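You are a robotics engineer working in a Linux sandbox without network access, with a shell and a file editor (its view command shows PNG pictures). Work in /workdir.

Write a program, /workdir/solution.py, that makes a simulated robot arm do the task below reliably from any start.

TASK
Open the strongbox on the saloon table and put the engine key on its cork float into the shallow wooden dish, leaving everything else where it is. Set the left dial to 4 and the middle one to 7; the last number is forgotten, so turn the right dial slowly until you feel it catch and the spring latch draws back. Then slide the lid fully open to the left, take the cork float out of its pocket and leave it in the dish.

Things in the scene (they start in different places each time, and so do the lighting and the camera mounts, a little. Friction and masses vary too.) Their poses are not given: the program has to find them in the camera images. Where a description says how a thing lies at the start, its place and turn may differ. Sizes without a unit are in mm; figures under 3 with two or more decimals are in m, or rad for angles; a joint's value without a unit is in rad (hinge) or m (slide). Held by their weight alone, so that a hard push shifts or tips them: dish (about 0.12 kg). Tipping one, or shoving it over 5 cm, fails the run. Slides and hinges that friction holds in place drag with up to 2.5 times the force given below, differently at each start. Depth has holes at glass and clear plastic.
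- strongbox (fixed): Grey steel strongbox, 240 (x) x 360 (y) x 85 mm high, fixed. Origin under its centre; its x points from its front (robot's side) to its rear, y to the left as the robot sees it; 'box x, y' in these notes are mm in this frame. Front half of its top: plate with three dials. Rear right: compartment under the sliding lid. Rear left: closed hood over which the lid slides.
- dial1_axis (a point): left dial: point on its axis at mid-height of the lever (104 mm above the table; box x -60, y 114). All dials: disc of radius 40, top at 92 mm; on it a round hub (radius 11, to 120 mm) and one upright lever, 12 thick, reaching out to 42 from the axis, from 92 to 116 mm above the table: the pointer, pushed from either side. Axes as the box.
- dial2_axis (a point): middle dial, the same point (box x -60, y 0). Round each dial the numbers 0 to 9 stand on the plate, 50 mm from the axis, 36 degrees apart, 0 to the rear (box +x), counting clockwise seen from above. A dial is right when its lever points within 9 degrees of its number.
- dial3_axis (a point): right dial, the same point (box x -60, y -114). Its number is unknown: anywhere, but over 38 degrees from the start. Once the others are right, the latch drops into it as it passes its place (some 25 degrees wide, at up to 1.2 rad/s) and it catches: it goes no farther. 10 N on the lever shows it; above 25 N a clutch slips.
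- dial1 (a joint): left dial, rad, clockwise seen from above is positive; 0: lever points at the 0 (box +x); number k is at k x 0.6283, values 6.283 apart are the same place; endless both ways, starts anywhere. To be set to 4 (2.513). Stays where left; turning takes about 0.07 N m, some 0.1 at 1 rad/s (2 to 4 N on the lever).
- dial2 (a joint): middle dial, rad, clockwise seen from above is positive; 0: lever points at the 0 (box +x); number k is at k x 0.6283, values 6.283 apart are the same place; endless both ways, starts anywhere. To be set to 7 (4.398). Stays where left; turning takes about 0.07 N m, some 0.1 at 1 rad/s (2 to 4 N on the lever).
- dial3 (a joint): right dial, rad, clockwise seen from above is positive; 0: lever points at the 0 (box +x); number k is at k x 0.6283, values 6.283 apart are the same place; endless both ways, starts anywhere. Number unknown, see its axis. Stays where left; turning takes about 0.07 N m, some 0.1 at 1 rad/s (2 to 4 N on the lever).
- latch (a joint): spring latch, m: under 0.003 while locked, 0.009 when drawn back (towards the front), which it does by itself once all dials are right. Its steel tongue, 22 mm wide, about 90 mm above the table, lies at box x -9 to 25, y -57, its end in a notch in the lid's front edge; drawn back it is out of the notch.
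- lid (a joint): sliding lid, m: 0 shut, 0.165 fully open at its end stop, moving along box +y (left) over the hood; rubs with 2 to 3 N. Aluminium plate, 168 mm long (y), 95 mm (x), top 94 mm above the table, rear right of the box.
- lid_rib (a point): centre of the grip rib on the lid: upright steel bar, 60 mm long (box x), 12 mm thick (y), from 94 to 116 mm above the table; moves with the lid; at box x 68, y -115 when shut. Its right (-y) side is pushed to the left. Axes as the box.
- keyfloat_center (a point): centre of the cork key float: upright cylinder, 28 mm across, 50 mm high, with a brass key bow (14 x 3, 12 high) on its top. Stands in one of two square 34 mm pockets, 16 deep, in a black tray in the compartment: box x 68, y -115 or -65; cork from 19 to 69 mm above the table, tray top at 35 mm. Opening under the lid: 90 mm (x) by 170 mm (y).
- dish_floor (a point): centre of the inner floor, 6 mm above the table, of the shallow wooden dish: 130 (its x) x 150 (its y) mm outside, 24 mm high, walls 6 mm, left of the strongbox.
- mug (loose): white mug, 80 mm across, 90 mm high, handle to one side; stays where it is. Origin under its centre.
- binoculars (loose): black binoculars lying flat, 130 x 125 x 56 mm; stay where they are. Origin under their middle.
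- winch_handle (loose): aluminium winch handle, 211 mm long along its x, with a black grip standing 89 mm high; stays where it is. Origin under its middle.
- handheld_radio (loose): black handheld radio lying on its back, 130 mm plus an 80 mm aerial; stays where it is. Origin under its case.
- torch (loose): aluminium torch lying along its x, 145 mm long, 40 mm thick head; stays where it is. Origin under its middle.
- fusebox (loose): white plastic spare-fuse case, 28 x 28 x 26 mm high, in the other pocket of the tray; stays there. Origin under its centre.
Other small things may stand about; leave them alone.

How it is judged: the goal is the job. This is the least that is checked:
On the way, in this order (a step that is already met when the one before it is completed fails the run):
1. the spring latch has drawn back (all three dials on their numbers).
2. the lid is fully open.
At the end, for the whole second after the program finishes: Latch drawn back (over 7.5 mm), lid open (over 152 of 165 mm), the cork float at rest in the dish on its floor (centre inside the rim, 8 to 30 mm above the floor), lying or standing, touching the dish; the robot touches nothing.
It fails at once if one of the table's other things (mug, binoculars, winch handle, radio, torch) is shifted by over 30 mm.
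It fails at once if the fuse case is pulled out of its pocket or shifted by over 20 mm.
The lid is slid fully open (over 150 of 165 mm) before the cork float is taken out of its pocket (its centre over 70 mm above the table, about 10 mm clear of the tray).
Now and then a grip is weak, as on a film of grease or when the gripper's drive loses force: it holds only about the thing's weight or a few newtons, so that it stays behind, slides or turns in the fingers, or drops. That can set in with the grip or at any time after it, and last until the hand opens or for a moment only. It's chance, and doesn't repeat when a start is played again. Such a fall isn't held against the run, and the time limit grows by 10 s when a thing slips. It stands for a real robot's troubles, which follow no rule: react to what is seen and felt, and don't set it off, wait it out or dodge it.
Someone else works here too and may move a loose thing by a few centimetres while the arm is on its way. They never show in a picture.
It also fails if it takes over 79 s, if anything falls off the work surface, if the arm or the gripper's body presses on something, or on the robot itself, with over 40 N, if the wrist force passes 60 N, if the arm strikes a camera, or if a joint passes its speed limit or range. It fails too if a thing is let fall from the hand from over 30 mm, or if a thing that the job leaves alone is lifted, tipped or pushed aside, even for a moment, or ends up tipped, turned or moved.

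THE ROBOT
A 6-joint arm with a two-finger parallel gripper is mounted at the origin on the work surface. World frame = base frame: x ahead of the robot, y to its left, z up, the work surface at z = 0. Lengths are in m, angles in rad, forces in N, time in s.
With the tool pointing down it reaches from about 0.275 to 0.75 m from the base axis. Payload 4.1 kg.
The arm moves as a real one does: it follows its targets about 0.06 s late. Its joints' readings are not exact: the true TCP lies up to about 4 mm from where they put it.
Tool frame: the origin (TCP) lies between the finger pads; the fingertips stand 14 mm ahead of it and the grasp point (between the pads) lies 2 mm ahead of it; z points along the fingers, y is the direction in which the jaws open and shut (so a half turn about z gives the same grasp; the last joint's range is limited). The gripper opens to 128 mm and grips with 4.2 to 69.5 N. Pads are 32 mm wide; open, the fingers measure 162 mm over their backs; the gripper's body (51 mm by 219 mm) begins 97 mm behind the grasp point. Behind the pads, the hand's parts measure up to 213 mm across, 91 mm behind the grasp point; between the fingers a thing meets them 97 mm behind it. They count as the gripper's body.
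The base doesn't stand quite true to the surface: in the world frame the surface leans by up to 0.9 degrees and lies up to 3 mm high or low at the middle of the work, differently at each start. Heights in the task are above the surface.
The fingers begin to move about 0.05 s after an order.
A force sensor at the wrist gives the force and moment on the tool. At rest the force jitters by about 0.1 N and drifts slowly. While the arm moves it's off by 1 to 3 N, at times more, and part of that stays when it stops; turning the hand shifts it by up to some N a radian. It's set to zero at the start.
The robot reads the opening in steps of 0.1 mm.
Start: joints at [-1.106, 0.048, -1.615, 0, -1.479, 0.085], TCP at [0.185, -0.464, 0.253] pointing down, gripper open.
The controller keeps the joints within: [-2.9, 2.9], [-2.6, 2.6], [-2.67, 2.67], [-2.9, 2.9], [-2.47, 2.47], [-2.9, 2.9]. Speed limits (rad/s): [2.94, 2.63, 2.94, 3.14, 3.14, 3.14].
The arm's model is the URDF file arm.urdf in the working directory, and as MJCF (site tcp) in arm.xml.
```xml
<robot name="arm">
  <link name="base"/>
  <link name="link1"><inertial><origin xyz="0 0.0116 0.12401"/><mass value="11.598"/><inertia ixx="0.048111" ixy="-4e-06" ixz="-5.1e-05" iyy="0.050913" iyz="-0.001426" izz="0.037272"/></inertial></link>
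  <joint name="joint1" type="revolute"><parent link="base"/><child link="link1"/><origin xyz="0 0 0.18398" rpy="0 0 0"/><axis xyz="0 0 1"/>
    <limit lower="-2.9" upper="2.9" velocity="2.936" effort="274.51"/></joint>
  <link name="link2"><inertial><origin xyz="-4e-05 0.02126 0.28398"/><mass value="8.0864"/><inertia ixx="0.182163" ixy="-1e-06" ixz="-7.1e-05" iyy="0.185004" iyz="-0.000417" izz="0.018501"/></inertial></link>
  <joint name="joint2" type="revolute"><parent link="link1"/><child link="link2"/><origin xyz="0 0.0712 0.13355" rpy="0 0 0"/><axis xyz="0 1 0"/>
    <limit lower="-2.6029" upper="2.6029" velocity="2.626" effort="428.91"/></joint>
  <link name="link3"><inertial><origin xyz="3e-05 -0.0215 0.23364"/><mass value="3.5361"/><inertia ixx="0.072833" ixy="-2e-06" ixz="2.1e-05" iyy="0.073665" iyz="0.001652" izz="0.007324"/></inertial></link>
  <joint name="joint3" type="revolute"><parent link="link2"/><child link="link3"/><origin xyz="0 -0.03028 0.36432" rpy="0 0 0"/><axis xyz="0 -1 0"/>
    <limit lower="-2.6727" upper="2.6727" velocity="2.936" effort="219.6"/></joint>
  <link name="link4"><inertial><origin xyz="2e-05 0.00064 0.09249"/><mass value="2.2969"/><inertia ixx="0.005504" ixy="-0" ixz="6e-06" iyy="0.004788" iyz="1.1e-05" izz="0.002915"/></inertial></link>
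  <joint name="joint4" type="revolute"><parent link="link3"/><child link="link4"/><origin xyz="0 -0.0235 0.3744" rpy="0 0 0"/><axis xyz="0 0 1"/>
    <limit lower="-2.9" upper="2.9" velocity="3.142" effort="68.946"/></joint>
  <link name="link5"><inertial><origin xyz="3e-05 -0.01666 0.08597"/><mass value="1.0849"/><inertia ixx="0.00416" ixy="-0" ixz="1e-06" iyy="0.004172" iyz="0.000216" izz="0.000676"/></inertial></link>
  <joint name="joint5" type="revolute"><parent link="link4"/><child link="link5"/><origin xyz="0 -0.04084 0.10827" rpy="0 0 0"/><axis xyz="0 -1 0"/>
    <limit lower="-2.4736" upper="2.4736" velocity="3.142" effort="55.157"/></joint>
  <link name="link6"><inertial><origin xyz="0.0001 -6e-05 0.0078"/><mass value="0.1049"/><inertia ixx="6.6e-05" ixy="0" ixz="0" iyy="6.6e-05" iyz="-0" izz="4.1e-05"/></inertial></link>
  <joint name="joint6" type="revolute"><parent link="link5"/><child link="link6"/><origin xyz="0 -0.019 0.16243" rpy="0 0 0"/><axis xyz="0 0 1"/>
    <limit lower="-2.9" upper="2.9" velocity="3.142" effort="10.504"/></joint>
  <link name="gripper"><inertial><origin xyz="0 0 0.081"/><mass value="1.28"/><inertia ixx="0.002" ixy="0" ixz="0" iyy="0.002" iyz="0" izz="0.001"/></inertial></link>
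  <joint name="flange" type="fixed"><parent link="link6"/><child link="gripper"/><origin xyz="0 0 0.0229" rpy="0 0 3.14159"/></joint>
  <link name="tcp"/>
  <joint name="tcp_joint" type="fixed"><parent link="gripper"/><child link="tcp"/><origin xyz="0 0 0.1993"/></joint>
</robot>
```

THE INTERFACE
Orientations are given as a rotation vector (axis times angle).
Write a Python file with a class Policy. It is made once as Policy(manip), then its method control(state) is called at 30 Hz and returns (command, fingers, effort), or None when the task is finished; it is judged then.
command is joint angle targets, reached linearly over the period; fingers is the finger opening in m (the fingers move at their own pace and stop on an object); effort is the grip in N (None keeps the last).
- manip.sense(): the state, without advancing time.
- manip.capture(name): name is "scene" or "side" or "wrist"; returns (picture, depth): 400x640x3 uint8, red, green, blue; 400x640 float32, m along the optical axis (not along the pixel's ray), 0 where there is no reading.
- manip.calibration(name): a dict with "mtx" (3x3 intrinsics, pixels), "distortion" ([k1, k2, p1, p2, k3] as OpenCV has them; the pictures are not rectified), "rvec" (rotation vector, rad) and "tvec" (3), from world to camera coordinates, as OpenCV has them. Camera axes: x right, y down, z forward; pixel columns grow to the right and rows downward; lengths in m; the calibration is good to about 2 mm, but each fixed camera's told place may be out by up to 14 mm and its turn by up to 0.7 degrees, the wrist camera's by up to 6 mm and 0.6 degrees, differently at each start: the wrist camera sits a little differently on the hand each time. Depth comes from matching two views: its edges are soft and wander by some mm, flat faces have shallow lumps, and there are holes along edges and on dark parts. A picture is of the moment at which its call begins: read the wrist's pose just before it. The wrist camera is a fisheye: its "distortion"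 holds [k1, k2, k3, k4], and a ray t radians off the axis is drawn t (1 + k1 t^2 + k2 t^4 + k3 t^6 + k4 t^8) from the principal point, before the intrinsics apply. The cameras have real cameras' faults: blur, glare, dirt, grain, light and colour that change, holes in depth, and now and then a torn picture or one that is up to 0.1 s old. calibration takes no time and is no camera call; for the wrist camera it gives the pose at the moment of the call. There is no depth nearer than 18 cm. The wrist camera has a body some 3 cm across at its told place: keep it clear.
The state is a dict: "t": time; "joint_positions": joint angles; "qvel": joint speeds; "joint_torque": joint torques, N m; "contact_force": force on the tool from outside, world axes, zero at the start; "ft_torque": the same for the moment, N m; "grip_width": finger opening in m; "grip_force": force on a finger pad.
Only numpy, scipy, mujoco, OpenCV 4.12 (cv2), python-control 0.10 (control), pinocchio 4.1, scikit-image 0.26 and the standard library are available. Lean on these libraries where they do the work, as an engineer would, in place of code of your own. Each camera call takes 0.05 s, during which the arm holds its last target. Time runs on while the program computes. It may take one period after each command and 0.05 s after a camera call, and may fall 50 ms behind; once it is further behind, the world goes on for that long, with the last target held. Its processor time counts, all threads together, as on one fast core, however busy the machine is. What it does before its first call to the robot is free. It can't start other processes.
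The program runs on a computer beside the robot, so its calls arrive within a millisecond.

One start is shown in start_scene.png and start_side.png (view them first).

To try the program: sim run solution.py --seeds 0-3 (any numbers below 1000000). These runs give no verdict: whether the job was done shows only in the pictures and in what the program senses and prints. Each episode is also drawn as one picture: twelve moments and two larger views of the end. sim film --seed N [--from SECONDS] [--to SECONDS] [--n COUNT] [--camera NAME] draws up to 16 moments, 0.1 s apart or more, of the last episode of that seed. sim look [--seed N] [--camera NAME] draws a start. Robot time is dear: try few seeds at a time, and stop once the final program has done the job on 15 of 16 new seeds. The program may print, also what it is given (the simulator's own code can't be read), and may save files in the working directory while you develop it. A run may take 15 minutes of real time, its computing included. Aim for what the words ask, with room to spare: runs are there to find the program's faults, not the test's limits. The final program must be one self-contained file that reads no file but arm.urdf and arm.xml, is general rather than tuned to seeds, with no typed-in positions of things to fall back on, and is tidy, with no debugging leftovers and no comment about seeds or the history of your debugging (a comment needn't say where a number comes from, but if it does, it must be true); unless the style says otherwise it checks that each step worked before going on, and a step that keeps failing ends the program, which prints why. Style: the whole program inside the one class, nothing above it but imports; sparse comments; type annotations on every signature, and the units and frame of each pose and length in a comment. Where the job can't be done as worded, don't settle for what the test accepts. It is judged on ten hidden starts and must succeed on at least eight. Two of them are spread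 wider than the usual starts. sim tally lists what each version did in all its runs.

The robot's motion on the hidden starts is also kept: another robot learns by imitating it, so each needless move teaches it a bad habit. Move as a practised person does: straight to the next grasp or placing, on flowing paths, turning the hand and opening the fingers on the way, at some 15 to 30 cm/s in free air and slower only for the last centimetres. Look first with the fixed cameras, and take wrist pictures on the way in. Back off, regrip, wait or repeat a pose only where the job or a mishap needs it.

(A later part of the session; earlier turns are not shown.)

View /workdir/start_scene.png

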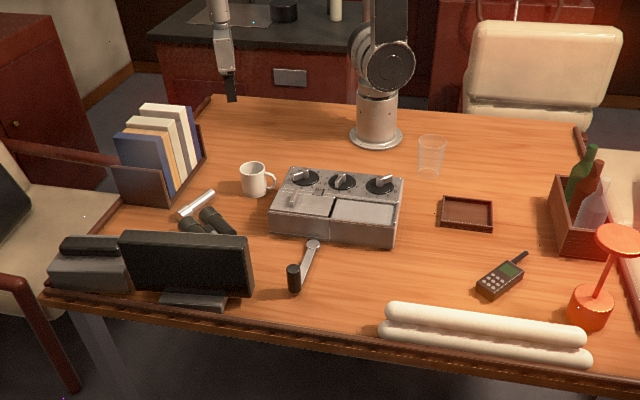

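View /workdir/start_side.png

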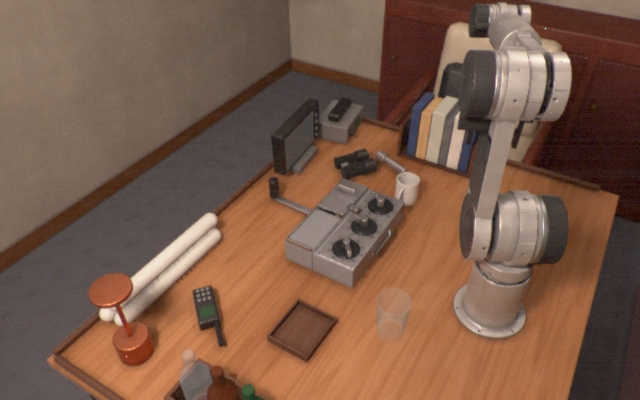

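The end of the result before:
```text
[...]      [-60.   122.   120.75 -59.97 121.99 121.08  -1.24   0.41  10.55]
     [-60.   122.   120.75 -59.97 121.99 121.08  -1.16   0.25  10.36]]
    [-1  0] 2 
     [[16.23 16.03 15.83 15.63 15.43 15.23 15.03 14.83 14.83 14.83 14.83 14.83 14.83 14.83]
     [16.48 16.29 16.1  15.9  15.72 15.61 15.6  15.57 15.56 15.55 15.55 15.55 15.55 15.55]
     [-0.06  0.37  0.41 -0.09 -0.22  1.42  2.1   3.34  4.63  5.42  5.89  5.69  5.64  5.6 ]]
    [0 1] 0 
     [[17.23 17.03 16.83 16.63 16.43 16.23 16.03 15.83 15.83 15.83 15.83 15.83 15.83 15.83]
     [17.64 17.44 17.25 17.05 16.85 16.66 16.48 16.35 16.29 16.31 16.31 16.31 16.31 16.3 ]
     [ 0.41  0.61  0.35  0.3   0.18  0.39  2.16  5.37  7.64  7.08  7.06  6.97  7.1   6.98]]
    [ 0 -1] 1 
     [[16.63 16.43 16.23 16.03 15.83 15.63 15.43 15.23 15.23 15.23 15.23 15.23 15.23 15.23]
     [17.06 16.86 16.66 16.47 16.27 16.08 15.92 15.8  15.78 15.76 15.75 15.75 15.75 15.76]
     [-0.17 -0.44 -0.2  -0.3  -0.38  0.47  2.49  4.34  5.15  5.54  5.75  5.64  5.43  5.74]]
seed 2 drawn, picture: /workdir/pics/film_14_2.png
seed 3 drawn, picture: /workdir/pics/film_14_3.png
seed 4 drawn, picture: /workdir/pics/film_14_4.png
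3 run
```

```bash
cd /workdir; cat > solution.py <<'E'
from collections.abc import Callable, Generator, Sequence
from types import SimpleNamespace
from typing import Any

import cv2
import mujoco
import numpy as np
from scipy import ndimage, optimize
from scipy.spatial.transform import Rotation


class Policy:
    """Opens the strongbox with the shut fingertips and sets the cork float down in the dish.

    Units are m, rad, N and s. Unless marked otherwise, points and poses are in the box frame:
    origin on the table under the box's centre, x to its rear, y to its left, z up. Until the
    box is found that frame is the world frame. A pose is (x, y, z, yaw) of the middle of the
    fingertips, hand pointing down. Dial angles and bearings run clockwise from box +x.
    """

    PERIOD = 1 / 30  # s
    TRIES = 4

    # Hand; m, tool frame.
    TIP_AHEAD = 0.014
    TIP_HALF = np.array([0.0153, 0.0164])  # half the footprint of the shut fingertips
    TIP_MARK = np.array([0.0153, 0.0, 0.012])  # fingertip_mark() with no camera mount error

    # Scene; m, box frame.
    AXES = np.array([[-0.060, 0.114], [-0.060, 0.0], [-0.060, -0.114]])
    DISC_RADIUS, HUB_RADIUS, LEVER_REACH, LEVER_HALF = 0.040, 0.011, 0.042, 0.006
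    DISC_Z, LEVER_Z = 0.092, 0.116
    LATCH_SPOT = np.array([-0.0135, -0.057])  # covered by the tongue only when it is drawn back
    RIB = np.array([0.068, -0.115])
    RIB_HALF, LID_TRAVEL = 0.006, 0.165
    NUMBERS = np.array([4, 7]) * np.pi / 5  # rad

    # Motion; m in the box frame, m/s, m/s^2.
    SURVEY = np.array([-0.105, 0.05, 0.185, 0.0])  # pose that shows all three dials
    PUSH_Z, HOP_Z, CARRY_Z = 0.102, 0.144, 0.175
    ORBIT = 0.043  # from a dial's axis to the middle of the fingertips
    FAST, NEAR, TURN, FEEL, TOUCH = 0.28, 0.09, 0.06, 0.026, 0.012
    ACCEL = 0.8

    CATCH_TORQUE = 0.36  # N m about the dial's axis
    BUMP_FORCE, STOP_FORCE, SNAG_FORCE = 8.0, 12.0, 28.0  # N

    def __init__(self, manip: Any) -> None:
        cv2.setNumThreads(1)
        self.manip = manip
        self.model = mujoco.MjModel.from_xml_path("arm.xml")
        self.data = mujoco.MjData(self.model)
        self.state: dict = {}
        self.joints = np.zeros(6)
        self.opening, self.effort = 0.0, 20.0  # m, N
        self.force_zero, self.torque_zero = np.zeros(3), np.zeros(3)  # world axes
        self.rays: dict[str, np.ndarray] = {}
        self.mount_error = np.zeros(3)  # of the wrist camera; m, tool frame
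        self.hand_mask = np.zeros((0, 0), bool)
        self.box_rot, self.box_pos = np.eye(3), np.zeros(3)  # box frame in the world frame; m
        self.dish = np.zeros(2)  # centre; m, box frame
        self.angles = np.zeros(3)
        self.steps = self.job()

    def control(self, state: dict) -> tuple[np.ndarray, float, float] | None:
        self.state = state
        try:
            next(self.steps)
        except StopIteration:
            return None
        except RuntimeError as reason:
            print(f"Gave up at {state['t']:.1f} s: {reason}")
            return None
        return self.joints, self.opening, self.effort

    # ---- The job ----

    def job(self) -> Generator:
        self.joints = np.array(self.state["joint_positions"])
        self.find_box_and_dish()
        yield from self.unlock()
        yield from self.open_lid()
        yield from self.move_float()
        print(f"Done at {self.state['t']:.1f} s: the float is in the dish.")

    def unlock(self) -> Generator:
        for _ in range(self.TRIES):
            yield from self.survey()
            plan = yield from self.set_known_dials()
            yield from self.feel_for_catch(plan)
            if self.latch_drawn() or self.latch_drawn():
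                return
        raise RuntimeError("the latch does not draw back")

    def survey(self) -> Generator:
        here = self.pose_of(self.joints)
        stops = [self.above(here, self.SURVEY[2])] if here[2] < self.HOP_Z else []
        yield from self.follow(self.path([*stops, self.SURVEY], self.FAST))
        yield from self.settle()
        if not any(self.locate_dials() for _ in range(self.TRIES)):
            raise RuntimeError("the wrist camera cannot make out the dials")

    def set_known_dials(self) -> Generator[None, None, SimpleNamespace]:
        """Sets the left and middle dials and lands beside the right lever; returns its plan."""
        unchecked = None
        for _ in range(3 + self.TRIES):
            wrong = np.flatnonzero(np.abs(self.wrap(self.NUMBERS - self.angles[:2])) > 0.095)
            dial = wrong[0] if len(wrong) else 2
            plan = self.plan_turn(dial)
            if not (yield from self.land(plan.poses[0], unchecked)):
                unchecked = None
            elif dial == 2:
                return plan
            else:
                yield from self.follow(self.timed(plan.poses, self.TURN))
                self.angles[dial], unchecked = self.NUMBERS[dial], dial
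        raise RuntimeError("the left and middle dials will not stay on their numbers")

    def land(self, pose: np.ndarray, unchecked: int | None) -> Generator[None, None, bool]:
        """Hops to a pose, reading dial `unchecked` on the way; False if it is off its number."""
        poses, shot = self.hop(pose), None
        if unchecked is not None:
            shot = self.best_shot(poses, unchecked)
            if shot is None:
                # m, box frame: in front of the dial and to its right
                lookout = np.r_[self.AXES[unchecked] + [-0.015, -0.055], self.HOP_Z, 0.0]
                poses = self.hop(pose, [lookout])
                shot = int(np.linalg.norm(poses - lookout, axis=1).argmin())
        self.tare()
        right = True
        for i, step in enumerate(poses):
            if (yield from self.follow([step], self.bumped)):
                raise RuntimeError("the fingers met something on the way to a lever")
            if i == shot:
                right = self.check_dial(unchecked)
        return right

    def feel_for_catch(self, plan: SimpleNamespace) -> Generator:
        self.tare()
        poses = self.timed(plan.poses, self.FEEL)
        yield from self.follow(poses, lambda: plan.way * self.dial_torque(2) > self.CATCH_TORQUE)
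        yield from self.unload()

    def open_lid(self) -> Generator:
        rib_y, end_y = self.RIB[1], self.RIB[1] + self.LID_TRAVEL
        behind = self.RIB_HALF + self.TIP_HALF[1]
        for _ in range(self.TRIES):
            start, touch, brake, end = (np.array([self.RIB[0], y - behind, self.PUSH_Z, 0.0]) for y
                                        in (rib_y - 0.009, rib_y + 0.004, end_y - 0.006, end_y + 0.005))
            self.tare()
            if (yield from self.follow(self.hop(start), self.bumped)):
                raise RuntimeError("the fingers met something on the way to the lid's rib")
            self.tare()
            poses = self.path([touch, brake, end], [0.04, 0.16, self.TOUCH])
            yield from self.follow(poses, lambda: self.here()[1] > brake[1]
                                   and -self.force()[1] > self.STOP_FORCE)
            yield from self.unload()
            rib_y = self.find_rib()
            if rib_y > end_y - 0.005:
                return
        raise RuntimeError("the lid does not open fully")

    def move_float(self) -> Generator:
        self.opening = 0.048
        for p in ([.068, -.09, .144, 0], [.0, -.0, .26, 0]):
            yield from self.follow(self.path([self.above(self.pose_of(self.joints), p[2]), np.array(p)], self.FAST))
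            yield from self.settle()
            self.look("wrist")
        self.look("scene"); self.look("side")

    # ---- Planning ----

    def plan_turn(self, dial: int) -> SimpleNamespace:
        """Poses round a dial that push its lever, and their way (+1 is clockwise)."""
        angle, gap = self.angles[dial], 0.006  # rad, m
        if dial < 2:
            turn = self.wrap(self.NUMBERS[dial] - angle)
        else:
            here = self.pose_of(self.joints)
            turn = 2 * np.pi * min((1, -1), key=lambda way: np.linalg.norm(
                self.orbit(dial, self.bearing(angle, way, gap)) - here))
        way = np.sign(turn)
        arc = np.linspace(self.bearing(angle, way, gap), self.bearing(angle + turn, way, 0.0), 200)
        return SimpleNamespace(poses=np.array([self.orbit(dial, b) for b in arc]), way=way)

    def bearing(self, angle: float, way: float, gap: float) -> float:
        """Bearing at which the fingertips trail a lever at `angle` by `gap` (m)."""
        along = np.array([np.cos(angle), -np.sin(angle)])
        face = (np.linspace(0, self.LEVER_REACH, 85)[:, None] * along
                + way * self.LEVER_HALF * np.array([-along[1], along[0]]))

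        def excess(lag: float) -> float:
            centre = self.ORBIT * np.array([np.cos(angle - way * lag), -np.sin(angle - way * lag)])
            return (np.abs(face - centre) - self.TIP_HALF).max(axis=1).min() - gap

        return angle - way * optimize.brentq(excess, 0.2, 1.5)

    def orbit(self, dial: int, bearing: float) -> np.ndarray:
        offset = self.ORBIT * np.array([np.cos(bearing), -np.sin(bearing)])
        return np.r_[self.AXES[dial] + offset, self.PUSH_Z, 0.0]

    def best_shot(self, poses: np.ndarray, dial: int) -> int | None:
        """Index of the slowest of the poses from which the wrist camera sees the whole lever."""
        along = np.array([np.cos(self.angles[dial]), -np.sin(self.angles[dial]), 0.0])
        lever = np.r_[self.AXES[dial], self.LEVER_Z] + np.outer([-0.004, 0.018, 0.038], along)
        shifted = lever - (poses[:, None, :3] - self.here()[:3])
        world = shifted.reshape(-1, 1, 3) @ self.box_rot.T + self.box_pos
        told = self.manip.calibration("wrist")
        pixels = cv2.fisheye.projectPoints(world, told["rvec"], told["tvec"], told["mtx"],
                                           told["distortion"])[0].reshape(-1, 2)
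        hidden = ndimage.map_coordinates(self.hand_mask, pixels.T[::-1], order=0, cval=1)
        hidden = hidden.reshape(len(poses), -1).any(axis=1)
        lagging = np.convolve(hidden, np.ones(4))[:len(poses)] > 0
        speed = np.linalg.norm(np.gradient(poses, axis=0), axis=1)
        return None if lagging.all() else int(np.where(lagging, np.inf, speed).argmin())

    def hop(self, goal: np.ndarray, via: Sequence[np.ndarray] = ()) -> np.ndarray:
        """Path over the tops of the levers and down to a pose."""
        here = self.pose_of(self.joints)
        stops = [self.above(here, self.HOP_Z)] if here[2] < self.HOP_Z else []
        stops += [*via, self.above(goal, self.HOP_Z), goal]
        return self.path(stops, [self.FAST] * (len(stops) - 1) + [self.NEAR])

    def path(self, stops: Sequence[np.ndarray], speeds: float | Sequence[float]) -> np.ndarray:
        """One pose a period from the present target past the stops, with rounded corners."""
        corners = np.vstack([self.pose_of(self.joints), *stops])
        speeds = np.broadcast_to(speeds, len(stops))
        legs = np.diff(corners, axis=0)
        lengths = np.linalg.norm(legs[:, :3], axis=1, keepdims=True)
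        cuts = legs * np.minimum(0.5, 0.08 / (lengths + 1e-9))
        u = np.linspace(0, 1, 21)[1:, None]
        poses, limits = [corners[:1]], [speeds[:1]]
        for i, corner in enumerate(corners[1:]):
            last = i == len(stops) - 1
            entry = corner if last else corner - cuts[i]
            poses.append((1 - u) * poses[-1][-1] + u * entry)
            limits.append(np.full(len(u), speeds[i]))
            if not last:
                poses.append(corner - (1 - u) ** 2 * cuts[i] + u**2 * cuts[i + 1])
                limits.append(np.where(u[:, 0] < 0.5, speeds[i], speeds[i + 1]))
        return self.timed(np.vstack(poses), np.concatenate(limits))

    def timed(self, poses: np.ndarray, limits: float | np.ndarray) -> np.ndarray:
        """Resamples poses to one a period, from rest to rest, within the speed limits (m/s)."""
        steps = np.diff(poses, axis=0) * [1, 1, 1, 0.16]  # yaw counts as 0.16 m a radian
        lengths = np.linalg.norm(steps, axis=1) + 1e-9
        bend = np.linalg.norm(np.diff(steps / lengths[:, None], axis=0), axis=1) / lengths[1:]
        speed = np.minimum(limits, np.r_[0, np.sqrt(self.ACCEL / (bend + 1e-6)), 0])
        gain = 2 * self.ACCEL * np.r_[0, np.cumsum(lengths)]
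        speed = np.sqrt(np.min(speed**2 + np.abs(gain[:, None] - gain), axis=1))
        times = np.r_[0, np.cumsum(2 * lengths / (speed[1:] + speed[:-1]))]
        ticks = np.arange(0, times[-1] + 2 * self.PERIOD, self.PERIOD)
        sampled = np.column_stack([np.interp(ticks, times, column) for column in poses.T])
        return ndimage.uniform_filter1d(sampled, 3, axis=0, mode="nearest")

    @staticmethod
    def above(pose: np.ndarray, z: float) -> np.ndarray:
        return np.r_[pose[:2], z, pose[3]]

    @staticmethod
    def wrap(angle: Any, period: float = 2 * np.pi) -> Any:
        return (angle + period / 2) % period - period / 2

    # ---- Arm ----

    def follow(self, poses: Sequence[np.ndarray],
               until: Callable[[], bool] | None = None) -> Generator[None, None, bool]:
        """Runs through the poses; True if `until` cut the move short."""
        for pose in poses:
            self.aim(pose)
            yield
            if until is not None and until():
                return True
            if np.linalg.norm(self.force()) > self.SNAG_FORCE:
                yield from self.unload()
                raise RuntimeError("the hand is blocked")
        return False

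    def unload(self) -> Generator:
        """Gives way to a contact by 1 mm."""
        force = self.force()
        self.aim(self.here() + np.r_[0.001 * force / max(np.linalg.norm(force), 5.0), 0.0])
        yield from self.settle()

    def settle(self) -> Generator:
        for _ in range(3):
            yield

    def aim(self, pose: np.ndarray) -> None:
        goal_turn = self.box_rot @ Rotation.from_euler("xz", [np.pi, pose[3]]).as_matrix()
        goal = self.box_rot @ pose[:3] + self.box_pos - self.TIP_AHEAD * goal_turn[:, 2]  # m, world
        joints, jacobian = self.joints.copy(), np.zeros((6, 6))
        for _ in range(3):
            place, turn = self.tcp(joints)
            mujoco.mj_comPos(self.model, self.data)
            mujoco.mj_jacSite(self.model, self.data, jacobian[:3], jacobian[3:], 0)
            error = np.r_[goal - place, Rotation.from_matrix(goal_turn @ turn.T).as_rotvec()]
            joints += np.linalg.solve(jacobian, error)
        if (np.abs(joints - self.joints).max() > 2.4 * self.PERIOD
                or np.any(np.abs(joints) > self.model.jnt_range[:, 1] - 0.02)):
            raise RuntimeError("the next pose is out of the arm's reach")
        self.joints = joints

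    def tcp(self, joints: np.ndarray) -> tuple[np.ndarray, np.ndarray]:
        """Place (m) and rotation of the tool frame in the world frame."""
        self.data.qpos[:] = joints
        mujoco.mj_kinematics(self.model, self.data)
        return self.data.site_xpos[0].copy(), self.data.site_xmat[0].reshape(3, 3).copy()

    def pose_of(self, joints: np.ndarray) -> np.ndarray:
        place, turn = self.tcp(joints)
        tip = (place + self.TIP_AHEAD * turn[:, 2] - self.box_pos) @ self.box_rot
        x, y, _ = turn[:, 0] @ self.box_rot
        return np.r_[tip, np.arctan2(y, x)]

    def here(self) -> np.ndarray:
        return self.pose_of(self.state["joint_positions"])

    def tare(self) -> None:
        self.force_zero = np.array(self.state["contact_force"])
        self.torque_zero = np.array(self.state["ft_torque"])

    def force(self) -> np.ndarray:
        return (self.state["contact_force"] - self.force_zero) @ self.box_rot

    def bumped(self) -> bool:
        return self.force()[2] > self.BUMP_FORCE

    def dial_torque(self, dial: int) -> float:
        """Moment (N m) with which a dial resists a clockwise push."""
        (x, y), force = self.here()[:2] - self.AXES[dial], self.force()
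        return x * force[1] - y * force[0] + (self.state["ft_torque"] - self.torque_zero)[2]

    # ---- Sight ----

    def look(self, camera: str) -> SimpleNamespace:
        """A picture with a point per pixel (NaN without depth) and the camera's place, `eye`."""
        told = self.manip.calibration(camera)
        hand_turn = self.tcp(self.state["joint_positions"])[1]
        colour, depth = self.manip.capture(camera)
        if camera not in self.rays:
            pixels = np.dstack(np.indices(depth.shape, np.float32)[::-1]).reshape(-1, 1, 2)
            lens = cv2.fisheye if camera == "wrist" else cv2
            flat = lens.undistortPoints(pixels, told["mtx"], told["distortion"])
            self.rays[camera] = cv2.convertPointsToHomogeneous(flat).reshape(*depth.shape, 3)
        turn = cv2.Rodrigues(told["rvec"])[0].T
        eye = -turn @ told["tvec"] - (hand_turn @ self.mount_error if camera == "wrist" else 0)
        eye, turn = (eye - self.box_pos) @ self.box_rot, self.box_rot.T @ turn
        seen = self.rays[camera] * np.where(depth > 0, depth, np.nan)[..., None]
        points = cv2.transform(seen, np.c_[turn, eye])
        return SimpleNamespace(points=points, colour=colour, depth=depth, eye=eye)

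    def find_box_and_dish(self) -> None:
        boxes, dishes = [], []  # (x, y, yaw), and (x, y) from the box; m, rad, world axes
        for _ in range(self.TRIES):
            for camera in ("scene", "side"):
                points = self.flatten(self.look(camera).points, np.array([0.5, 0.1]))
                box = self.find_box(points)
                if box is None:
                    continue
                boxes.append(box)
                dish = self.find_dish(points, np.array([0.48, box[1] + 0.42]), (0.7, 0.56), 0.006)
                if dish is not None:
                    dishes.append(dish[:2] - box[:2])
            if dishes:
                x, y, yaw = np.median(boxes, axis=0)
                self.box_rot = Rotation.from_euler("z", yaw).as_matrix()
                self.box_pos = np.array([x, y, 0.0])
                self.dish = dishes[-1] @ self.box_rot[:2, :2]
                return
        raise RuntimeError(f"the {'dish' if boxes else 'strongbox'} is not to be seen")

    def find_box(self, points: np.ndarray) -> np.ndarray | None:
        """(x, y, yaw) of the box; m, rad, world frame."""
        corner, cell = np.array([0.15, -0.5]), 0.006
        heights = self.height_map(points, corner, (0.75, 1.0), cell)
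        evidence = 1.0 * (np.abs(heights - 0.098) < 0.038) - (heights < 0.04) - np.isnan(heights) / 2

        def pattern(x: np.ndarray, y: np.ndarray) -> np.ndarray:
            outside = np.maximum(np.abs(x) - 0.123, np.abs(y) - 0.183)
            weights = np.clip(-outside / cell, -1, 1) * (outside < 0.03)
            return weights / np.abs(weights).sum()

        score, place = self.match(evidence, corner, cell, 0.26, np.arange(-0.8, 0.81, 0.05), pattern)
        return place if score > 0.55 else None

    def find_dish(self, points: np.ndarray, centre: np.ndarray, size: tuple[float, float],
                  blur: float) -> np.ndarray | None:
        """(x, y, yaw) of the dish within a rectangle, in the points' frame; `blur` in m."""
        corner, cell = centre - np.array(size) / 2, 0.004
        heights = self.height_map(points, corner, size, cell)
        evidence = np.where(heights < 0.032, np.clip(heights, 0, 0.02) - 0.006, 0) / 0.014

        def pattern(x: np.ndarray, y: np.ndarray) -> np.ndarray:
            outside = np.maximum(np.abs(x) - 0.062, np.abs(y) - 0.072)
            rim, floor = np.abs(outside) < blur, outside < -2 * blur
            table = np.abs(outside - 2 * blur - 0.006) < 0.006
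            return rim / rim.sum() - floor / floor.sum() / 2 - table / table.sum() / 2

        score, place = self.match(evidence, corner, cell, 0.125, np.arange(-12, 13) / 8, pattern)
        return place if score > 0.28 else None

    def locate_dials(self) -> bool:
        """Refines the camera mount and the box frame and reads the dials, from one picture."""
        view = self.look("wrist")
        hand = cv2.morphologyEx(np.uint8(view.depth < 0.215), cv2.MORPH_OPEN, np.ones((5, 5)))
        mark = self.fingertip_mark(view, hand)
        if mark is None or np.linalg.norm(self.mount_error + mark - self.TIP_MARK) > 0.013:
            return False
        self.mount_error += mark - self.TIP_MARK
        shift = self.tcp(self.joints)[1] @ (mark - self.TIP_MARK) @ self.box_rot
        view.points -= shift
        view.eye -= shift
        labels = cv2.connectedComponents(hand)[1]
        self.hand_mask = cv2.dilate(np.uint8(labels == np.median(labels[-1])), np.ones((31, 31)))

        a, b, c = self.fit_table(view.points[::6, ::6].reshape(-1, 3), (0.008, 0.004, 0.002, 0.002))
        self.move_frame(view, np.array([b, -a, 0.0]), np.array([0.0, 0.0, c]))
        fit = self.fit_dials(view, [0, 1, 2])
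        if fit is None:
            return False
        self.move_frame(view, np.array([0.0, 0.0, fit[2]]), np.r_[fit[:2], 0.0])
        self.angles = fit[3:]
        return True

    def fingertip_mark(self, view: SimpleNamespace, hand: np.ndarray) -> np.ndarray | None:
        """Middle of the shut fingertips' near edge as the wrist camera sees it; m, tool frame."""
        near = (hand > 0) & (view.depth > 0)
        core = cv2.erode(hand, np.ones((11, 11)))[near] > 0
        if core.sum() < 30:
            return None
        place, turn = self.tcp(self.state["joint_positions"])
        world = np.vstack([view.eye, view.points[near]]) @ self.box_rot.T + self.box_pos
        eye, points = np.split((world - place) @ turn, [1])
        side = np.median(points[core, 0])
        face = eye + (points - eye) * (side - eye[0, 0]) / (points[:, :1] - eye[0, 0])
        end = np.percentile(face[:, 2], 95)
        flanks = np.percentile(face[face[:, 2] > end - 0.012, 1], [4, 96])
        return np.array([side, flanks.mean(), end])

    def fit_dials(self, view: SimpleNamespace, dials: list[int]) -> np.ndarray | None:
        """Fits the dials' outlines: shift (m) and yaw of the box frame, then the dials' angles."""
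        points = view.points[np.abs(view.points[..., 2] - 0.106) < 0.0185]
        flat, z = points[:, :2] @ [1, 1j], points[:, 2]
        axes, eye = self.AXES[dials] @ [1, 1j], view.eye[:2] @ [1, 1j]

        def sight_lines(chosen: np.ndarray, top: float) -> np.ndarray:
            # An outline pixel's ray grazes the part somewhere between its own height and the top.
            index = np.flatnonzero(chosen)[::1 + chosen.sum() // 300]
            share = np.linspace(0, 1, 4)[:, None] * (top - z[index]) / (view.eye[2] - z[index])
            return flat[index] + share * (eye - flat[index])

        hubs, angles, walls, rims = [], [], [], []
        for axis in axes:
            top = (np.abs(flat - axis) < 0.055) & (z > 0.110)
            if top.sum() < 300:
                return None
            crown = top & (z > np.percentile(z[top], 85) - 0.0015)
            hub = np.median(points[crown, :2], axis=0) @ [1, 1j]
            radius = np.abs(flat - hub)
            lever = (np.abs(radius - 0.033) < 0.013) & (z > 0.111)
            if lever.sum() < 100:
                return None
            hubs.append(hub)
            angles.append(-np.angle(flat[lever].mean() - hub))
            walls.append(sight_lines((radius < 0.052) & (np.abs(z - 0.104) < 0.005), self.LEVER_Z))
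            rim = (np.abs(radius - self.DISC_RADIUS) < 0.005) & (np.abs(z - 0.089) < 0.001)
            rims.append(sight_lines(rim, self.DISC_Z))

        def misfit(x: np.ndarray) -> np.ndarray:
            gaps = [[x[2] if len(dials) == 1 else 0.0]]  # one dial alone says nothing of the yaw
            for axis, angle, wall, rim in zip(axes, x[3:], walls, rims):
                centre = x[0] + 1j * x[1] + axis * np.exp(1j * x[2])
                local = (wall - centre) * np.exp(1j * (angle - x[2]))
                to_lever = np.maximum(np.abs(local.real - self.LEVER_REACH / 2) - self.LEVER_REACH / 2,
                                      np.abs(local.imag) - self.LEVER_HALF)
                gaps.append(np.minimum(to_lever, np.abs(local) - self.HUB_RADIUS).min(axis=0))
                gaps.append(np.abs(rim - centre).min(axis=0) - self.DISC_RADIUS)
            return np.concatenate(gaps)

        shift = np.mean(hubs - axes)
        fit = optimize.least_squares(misfit, [shift.real, shift.imag, 0.0, *angles], loss="soft_l1",
                                     f_scale=0.001, x_scale="jac", max_nfev=15, ftol=1e-4)
        return fit.x if np.percentile(np.abs(fit.fun), 75) < 0.002 else None

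    def check_dial(self, dial: int) -> bool:
        """Reads a dial again; if it cannot be made out, the latch will tell."""
        for _ in range(2):
            view = self.look("wrist")
            # The hand may be moving, so heights are taken from the disc in this very picture.
            disc = self.patch(view, self.AXES[dial], (0.028, 0.028))[:, 2]
            if len(disc) < 500:
                continue
            view.points[..., 2] += self.DISC_Z - np.percentile(disc, 25)
            fit = self.fit_dials(view, [dial])
            if fit is not None:
                self.angles[dial] = fit[3]
                break
        return abs(self.wrap(self.angles[dial] - self.NUMBERS[dial])) <= 0.095

    def latch_drawn(self) -> bool:
        heights = self.patch(self.look("wrist"), self.LATCH_SPOT, (0.002, 0.008))[:, 2]
        return np.sum(heights > 0.089) > max(20, 0.5 * len(heights))

    def find_rib(self) -> float:
        """Box y (m) of the middle of the lid's rib."""
        for _ in range(self.TRIES):
            points = self.patch(self.look("wrist"), np.array([self.RIB[0], 0.0]), (0.032, 0.14))
            top = points[np.abs(points[:, 2] - self.LEVER_Z) < 0.003]
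            if len(top) > 80:
                return float(np.median(top[:, 1]))
        raise RuntimeError("the lid's rib is not to be seen")

    def move_frame(self, view: SimpleNamespace, rotvec: np.ndarray, shift: np.ndarray) -> None:
        """Shifts (m) and turns (rad) the box frame within itself, and restates a view in it."""
        turn = Rotation.from_rotvec(rotvec).as_matrix()
        self.box_pos = self.box_pos + self.box_rot @ shift
        self.box_rot = self.box_rot @ turn
        view.points = cv2.transform(view.points, np.c_[turn.T, -turn.T @ shift])
        view.eye = (view.eye - shift) @ turn

    def flatten(self, points: np.ndarray, centre: np.ndarray) -> np.ndarray:
        """A fixed camera's points, with z counted from the table as it sees it round `centre`."""
        sample = points[::3, ::3].reshape(-1, 3)
        sample = sample[np.all(np.abs(sample[:, :2] - centre) < [0.4, 0.65], axis=1)]
        a, b, c = self.fit_table(sample, (0.025, 0.015, 0.008, 0.005, 0.005))
        return cv2.transform(points, np.array([[1, 0, 0, 0], [0, 1, 0, 0], [-a, -b, 1, -c]]))

    @staticmethod
    def fit_table(points: np.ndarray, bands: Sequence[float]) -> np.ndarray:
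        """(a, b, c) of the plane z = a x + b y + c, fitted within ever narrower bands (m)."""
        points = points[np.abs(points[:, 2]) < 0.06]
        if len(points) < 100:
            return np.zeros(3)
        design = np.c_[points[:, :2], np.ones(len(points))]
        plane = np.array([0.0, 0.0, np.median(points[:, 2])])
        for band in bands:
            near = np.abs(design @ plane - points[:, 2]) < band
            plane = np.linalg.lstsq(design[near], points[near, 2], rcond=None)[0]
        return plane

    @staticmethod
    def patch(view: SimpleNamespace, centre: np.ndarray, half: tuple[float, float]) -> np.ndarray:
        x, y = view.points[..., 0], view.points[..., 1]
        return view.points[(np.abs(x - centre[0]) < half[0]) & (np.abs(y - centre[1]) < half[1])]

    @staticmethod
    def height_map(points: np.ndarray, corner: np.ndarray, size: tuple[float, float],
                   cell: float) -> np.ndarray:
        """Highest z in each cell of a grid (rows along x), NaN where nothing is seen; all in m."""
        shape = np.round(np.array(size) / cell).astype(int)
        points = points[np.isfinite(points[..., 2])]
        index = np.round((points[:, :2] - corner) / cell).astype(int)
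        inside = np.all((index >= 0) & (index < shape), axis=1)
        heights = np.full(shape, -np.inf, np.float32)
        cells = np.ravel_multi_index(index[inside].T, shape)
        np.maximum.at(heights.ravel(), cells, points[inside, 2])
        return np.where(np.isfinite(heights), heights, np.nan)

    @staticmethod
    def match(evidence: np.ndarray, corner: np.ndarray, cell: float, reach: float, yaws: np.ndarray,
              pattern: Callable[[np.ndarray, np.ndarray], np.ndarray]) -> tuple[float, np.ndarray]:
        """Score and (x, y, yaw) of the best fit to a grid of a pattern of radius `reach` (m)."""
        n = round(reach / cell)
        x, y = np.mgrid[-n:n + 1, -n:n + 1] * cell
        found = []
        for yaw in yaws:
            c, s = np.cos(yaw), np.sin(yaw)
            kernel = np.float32(pattern(c * x + s * y, c * y - s * x))
            scores = cv2.filter2D(np.float32(evidence), -1, kernel, borderType=cv2.BORDER_CONSTANT)
            _, score, _, (column, row) = cv2.minMaxLoc(scores)
            found.append((score, np.r_[corner + cell * np.array([row, column]), yaw]))
        return max(found, key=lambda fit: fit[0])
E
cat > dev/wrap.py <<'E'


import pickle, inspect, time
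Base = Policy
class Policy(Base):
    def __init__(s, m):
        np.set_printoptions(precision=4, suppress=True, linewidth=170)
        s.views=[]; s.tr=[]; s.tag=None
        for n in 'find_box_and_dish locate_dials check_dial latch_drawn find_rib best_shot find_float plan_grasp find_dish spot_float'.split():
            if hasattr(s,n): setattr(s,n,s.wrapf(n,getattr(s,n)))
        Base.__init__(s,m)
    def wrapf(s,n,f):
        def g(*a,**k):
            t=time.process_time(); r=f(*a,**k)
            x=''
            if n in('locate_dials','check_dial'): x=np.degrees(s.wrap(s.angles-np.r_[s.NUMBERS,0])).round(1)
            if n=='locate_dials': x=(x,s.box_pos,s.mount_error)
            if not(n=='find_dish' and s.state['t']<1): print('%.1f'%s.state['t'],n,str(r)[:200],x,'%.0fms'%((time.process_time()-t)*1e3))
            return r
        return g
    def look(s,c):
        v=Base.look(s,c); s.views.append(dict(cam=c,t=s.state['t'],points=v.points.copy(),colour=v.colour,depth=v.depth,eye=v.eye.copy(),here=s.here())); return v
    def control(s,st):
        if s.tag is None: s.tag=int(abs(s.manip.calibration('scene')['tvec'][0])*1e7); print('tag',s.tag)
        try: r=Base.control(s,st)
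        except Exception:
            import traceback; print(traceback.format_exc()); r=None
        g=s.steps; ph=[]
        while g is not None and hasattr(g,'gi_yieldfrom'): ph.append(g.__name__); g=g.gi_yieldfrom
        s.tr.append(('/'.join(ph[1:]),np.r_[st['t'],s.pose_of(s.joints),s.here(),s.force(),s.dial_torque(2),st['grip_width'],st['grip_force'],st['ft_torque'][2]]))
        if r is None: pickle.dump((s.views,s.tr,s.box_rot,s.box_pos,s.dish),open('data/r_%d.pkl'%s.tag,'wb'))
        return r
E
cat > dev/run.sh <<'E'
cd /workdir; cat solution.py dev/wrap.py $2 > dev/dbg.py; sim run dev/dbg.py --seeds $1 > dev/out.txt 2>&1
awk '/^seed [0-9]+:/{s=$2+0} /^ *tag /{print "mv data/r_"$2".pkl data/run"s".pkl"}' dev/out.txt | sh; grep -v ' tag ' dev/out.txt | sed 's/array//g'
E
sh dev/run.sh 0-2
```

```text
seed 0: ran (27.17 s, 0.22 s of it while the program computed)
  peaks (forces smoothed over 0.04 s; joint_speed as a share of its limit): {'wrist_N': 43.7, 'joint_speed': 0.26}
  printed:
    0.0 find_box_and_dish None  299ms
    3.5 locate_dials True (([ -47.7, -163.2,   16.9]), ([0.5939, 0.0987, 0.0044]), ([-0.0045,  0.0009, -0.0021])) 26ms
    5.5 best_shot 22  1ms
    6.2 check_dial True [  -0.  -163.2   16.9] 14ms
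    9.5 best_shot 43  3ms
    11.0 check_dial True [-0.   1.4 16.9] 16ms
    19.8 latch_drawn True  9ms
    25.6 find_rib 0.04832370579242706  9ms
    Gave up at 25.9 s: the hand is blocked
seed 1: ran (23.97 s, 0.22 s of it while the program computed)
  peaks (forces smoothed over 0.04 s; joint_speed as a share of its limit): {'wrist_N': 41.73, 'joint_speed': 0.27}
  printed:
    0.0 find_box_and_dish None  284ms
    3.0 locate_dials True (([ -70. , -134.7,   15.5]), ([ 0.5223, -0.0119, -0.0007]), ([-0.0033, -0.0052, -0.0041])) 37ms
    5.4 best_shot 22  2ms
    6.2 check_dial True [   1.5 -134.7   15.5] 19ms
    9.3 best_shot 39  0ms
    10.7 check_dial True [ 1.5  0.1 15.5] 15ms
    16.3 latch_drawn True  8ms
    22.4 find_rib 0.04779675602912903  9ms
    Gave up at 22.7 s: the hand is blocked
seed 2: ran (22.8 s, 0.25 s of it while the program computed)
  peaks (forces smoothed over 0.04 s; joint_speed as a share of its limit): {'wrist_N': 41.21, 'joint_speed': 0.26}
  printed:
    0.0 find_box_and_dish None  321ms
    2.7 locate_dials True (([-152.2,  -78.9,   29.2]), ([ 0.4727, -0.1068, -0.0009]), ([-0.0051,  0.0003, -0.0003])) 29ms
    6.1 best_shot 51  3ms
    7.9 check_dial True [ -0.8 -78.9  29.2] 14ms
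    9.2 best_shot 42  2ms
    10.6 check_dial True [-0.8  1.1 29.2] 14ms
    15.1 latch_drawn True  9ms
    21.2 find_rib 0.050702858716249466  12ms
    Gave up at 21.5 s: the hand is blocked
seed 0 drawn, picture: /workdir/pics/film_17_0.png
seed 1 drawn, picture: /workdir/pics/film_17_1.png
seed 2 drawn, picture: /workdir/pics/film_17_2.png
3 run
```

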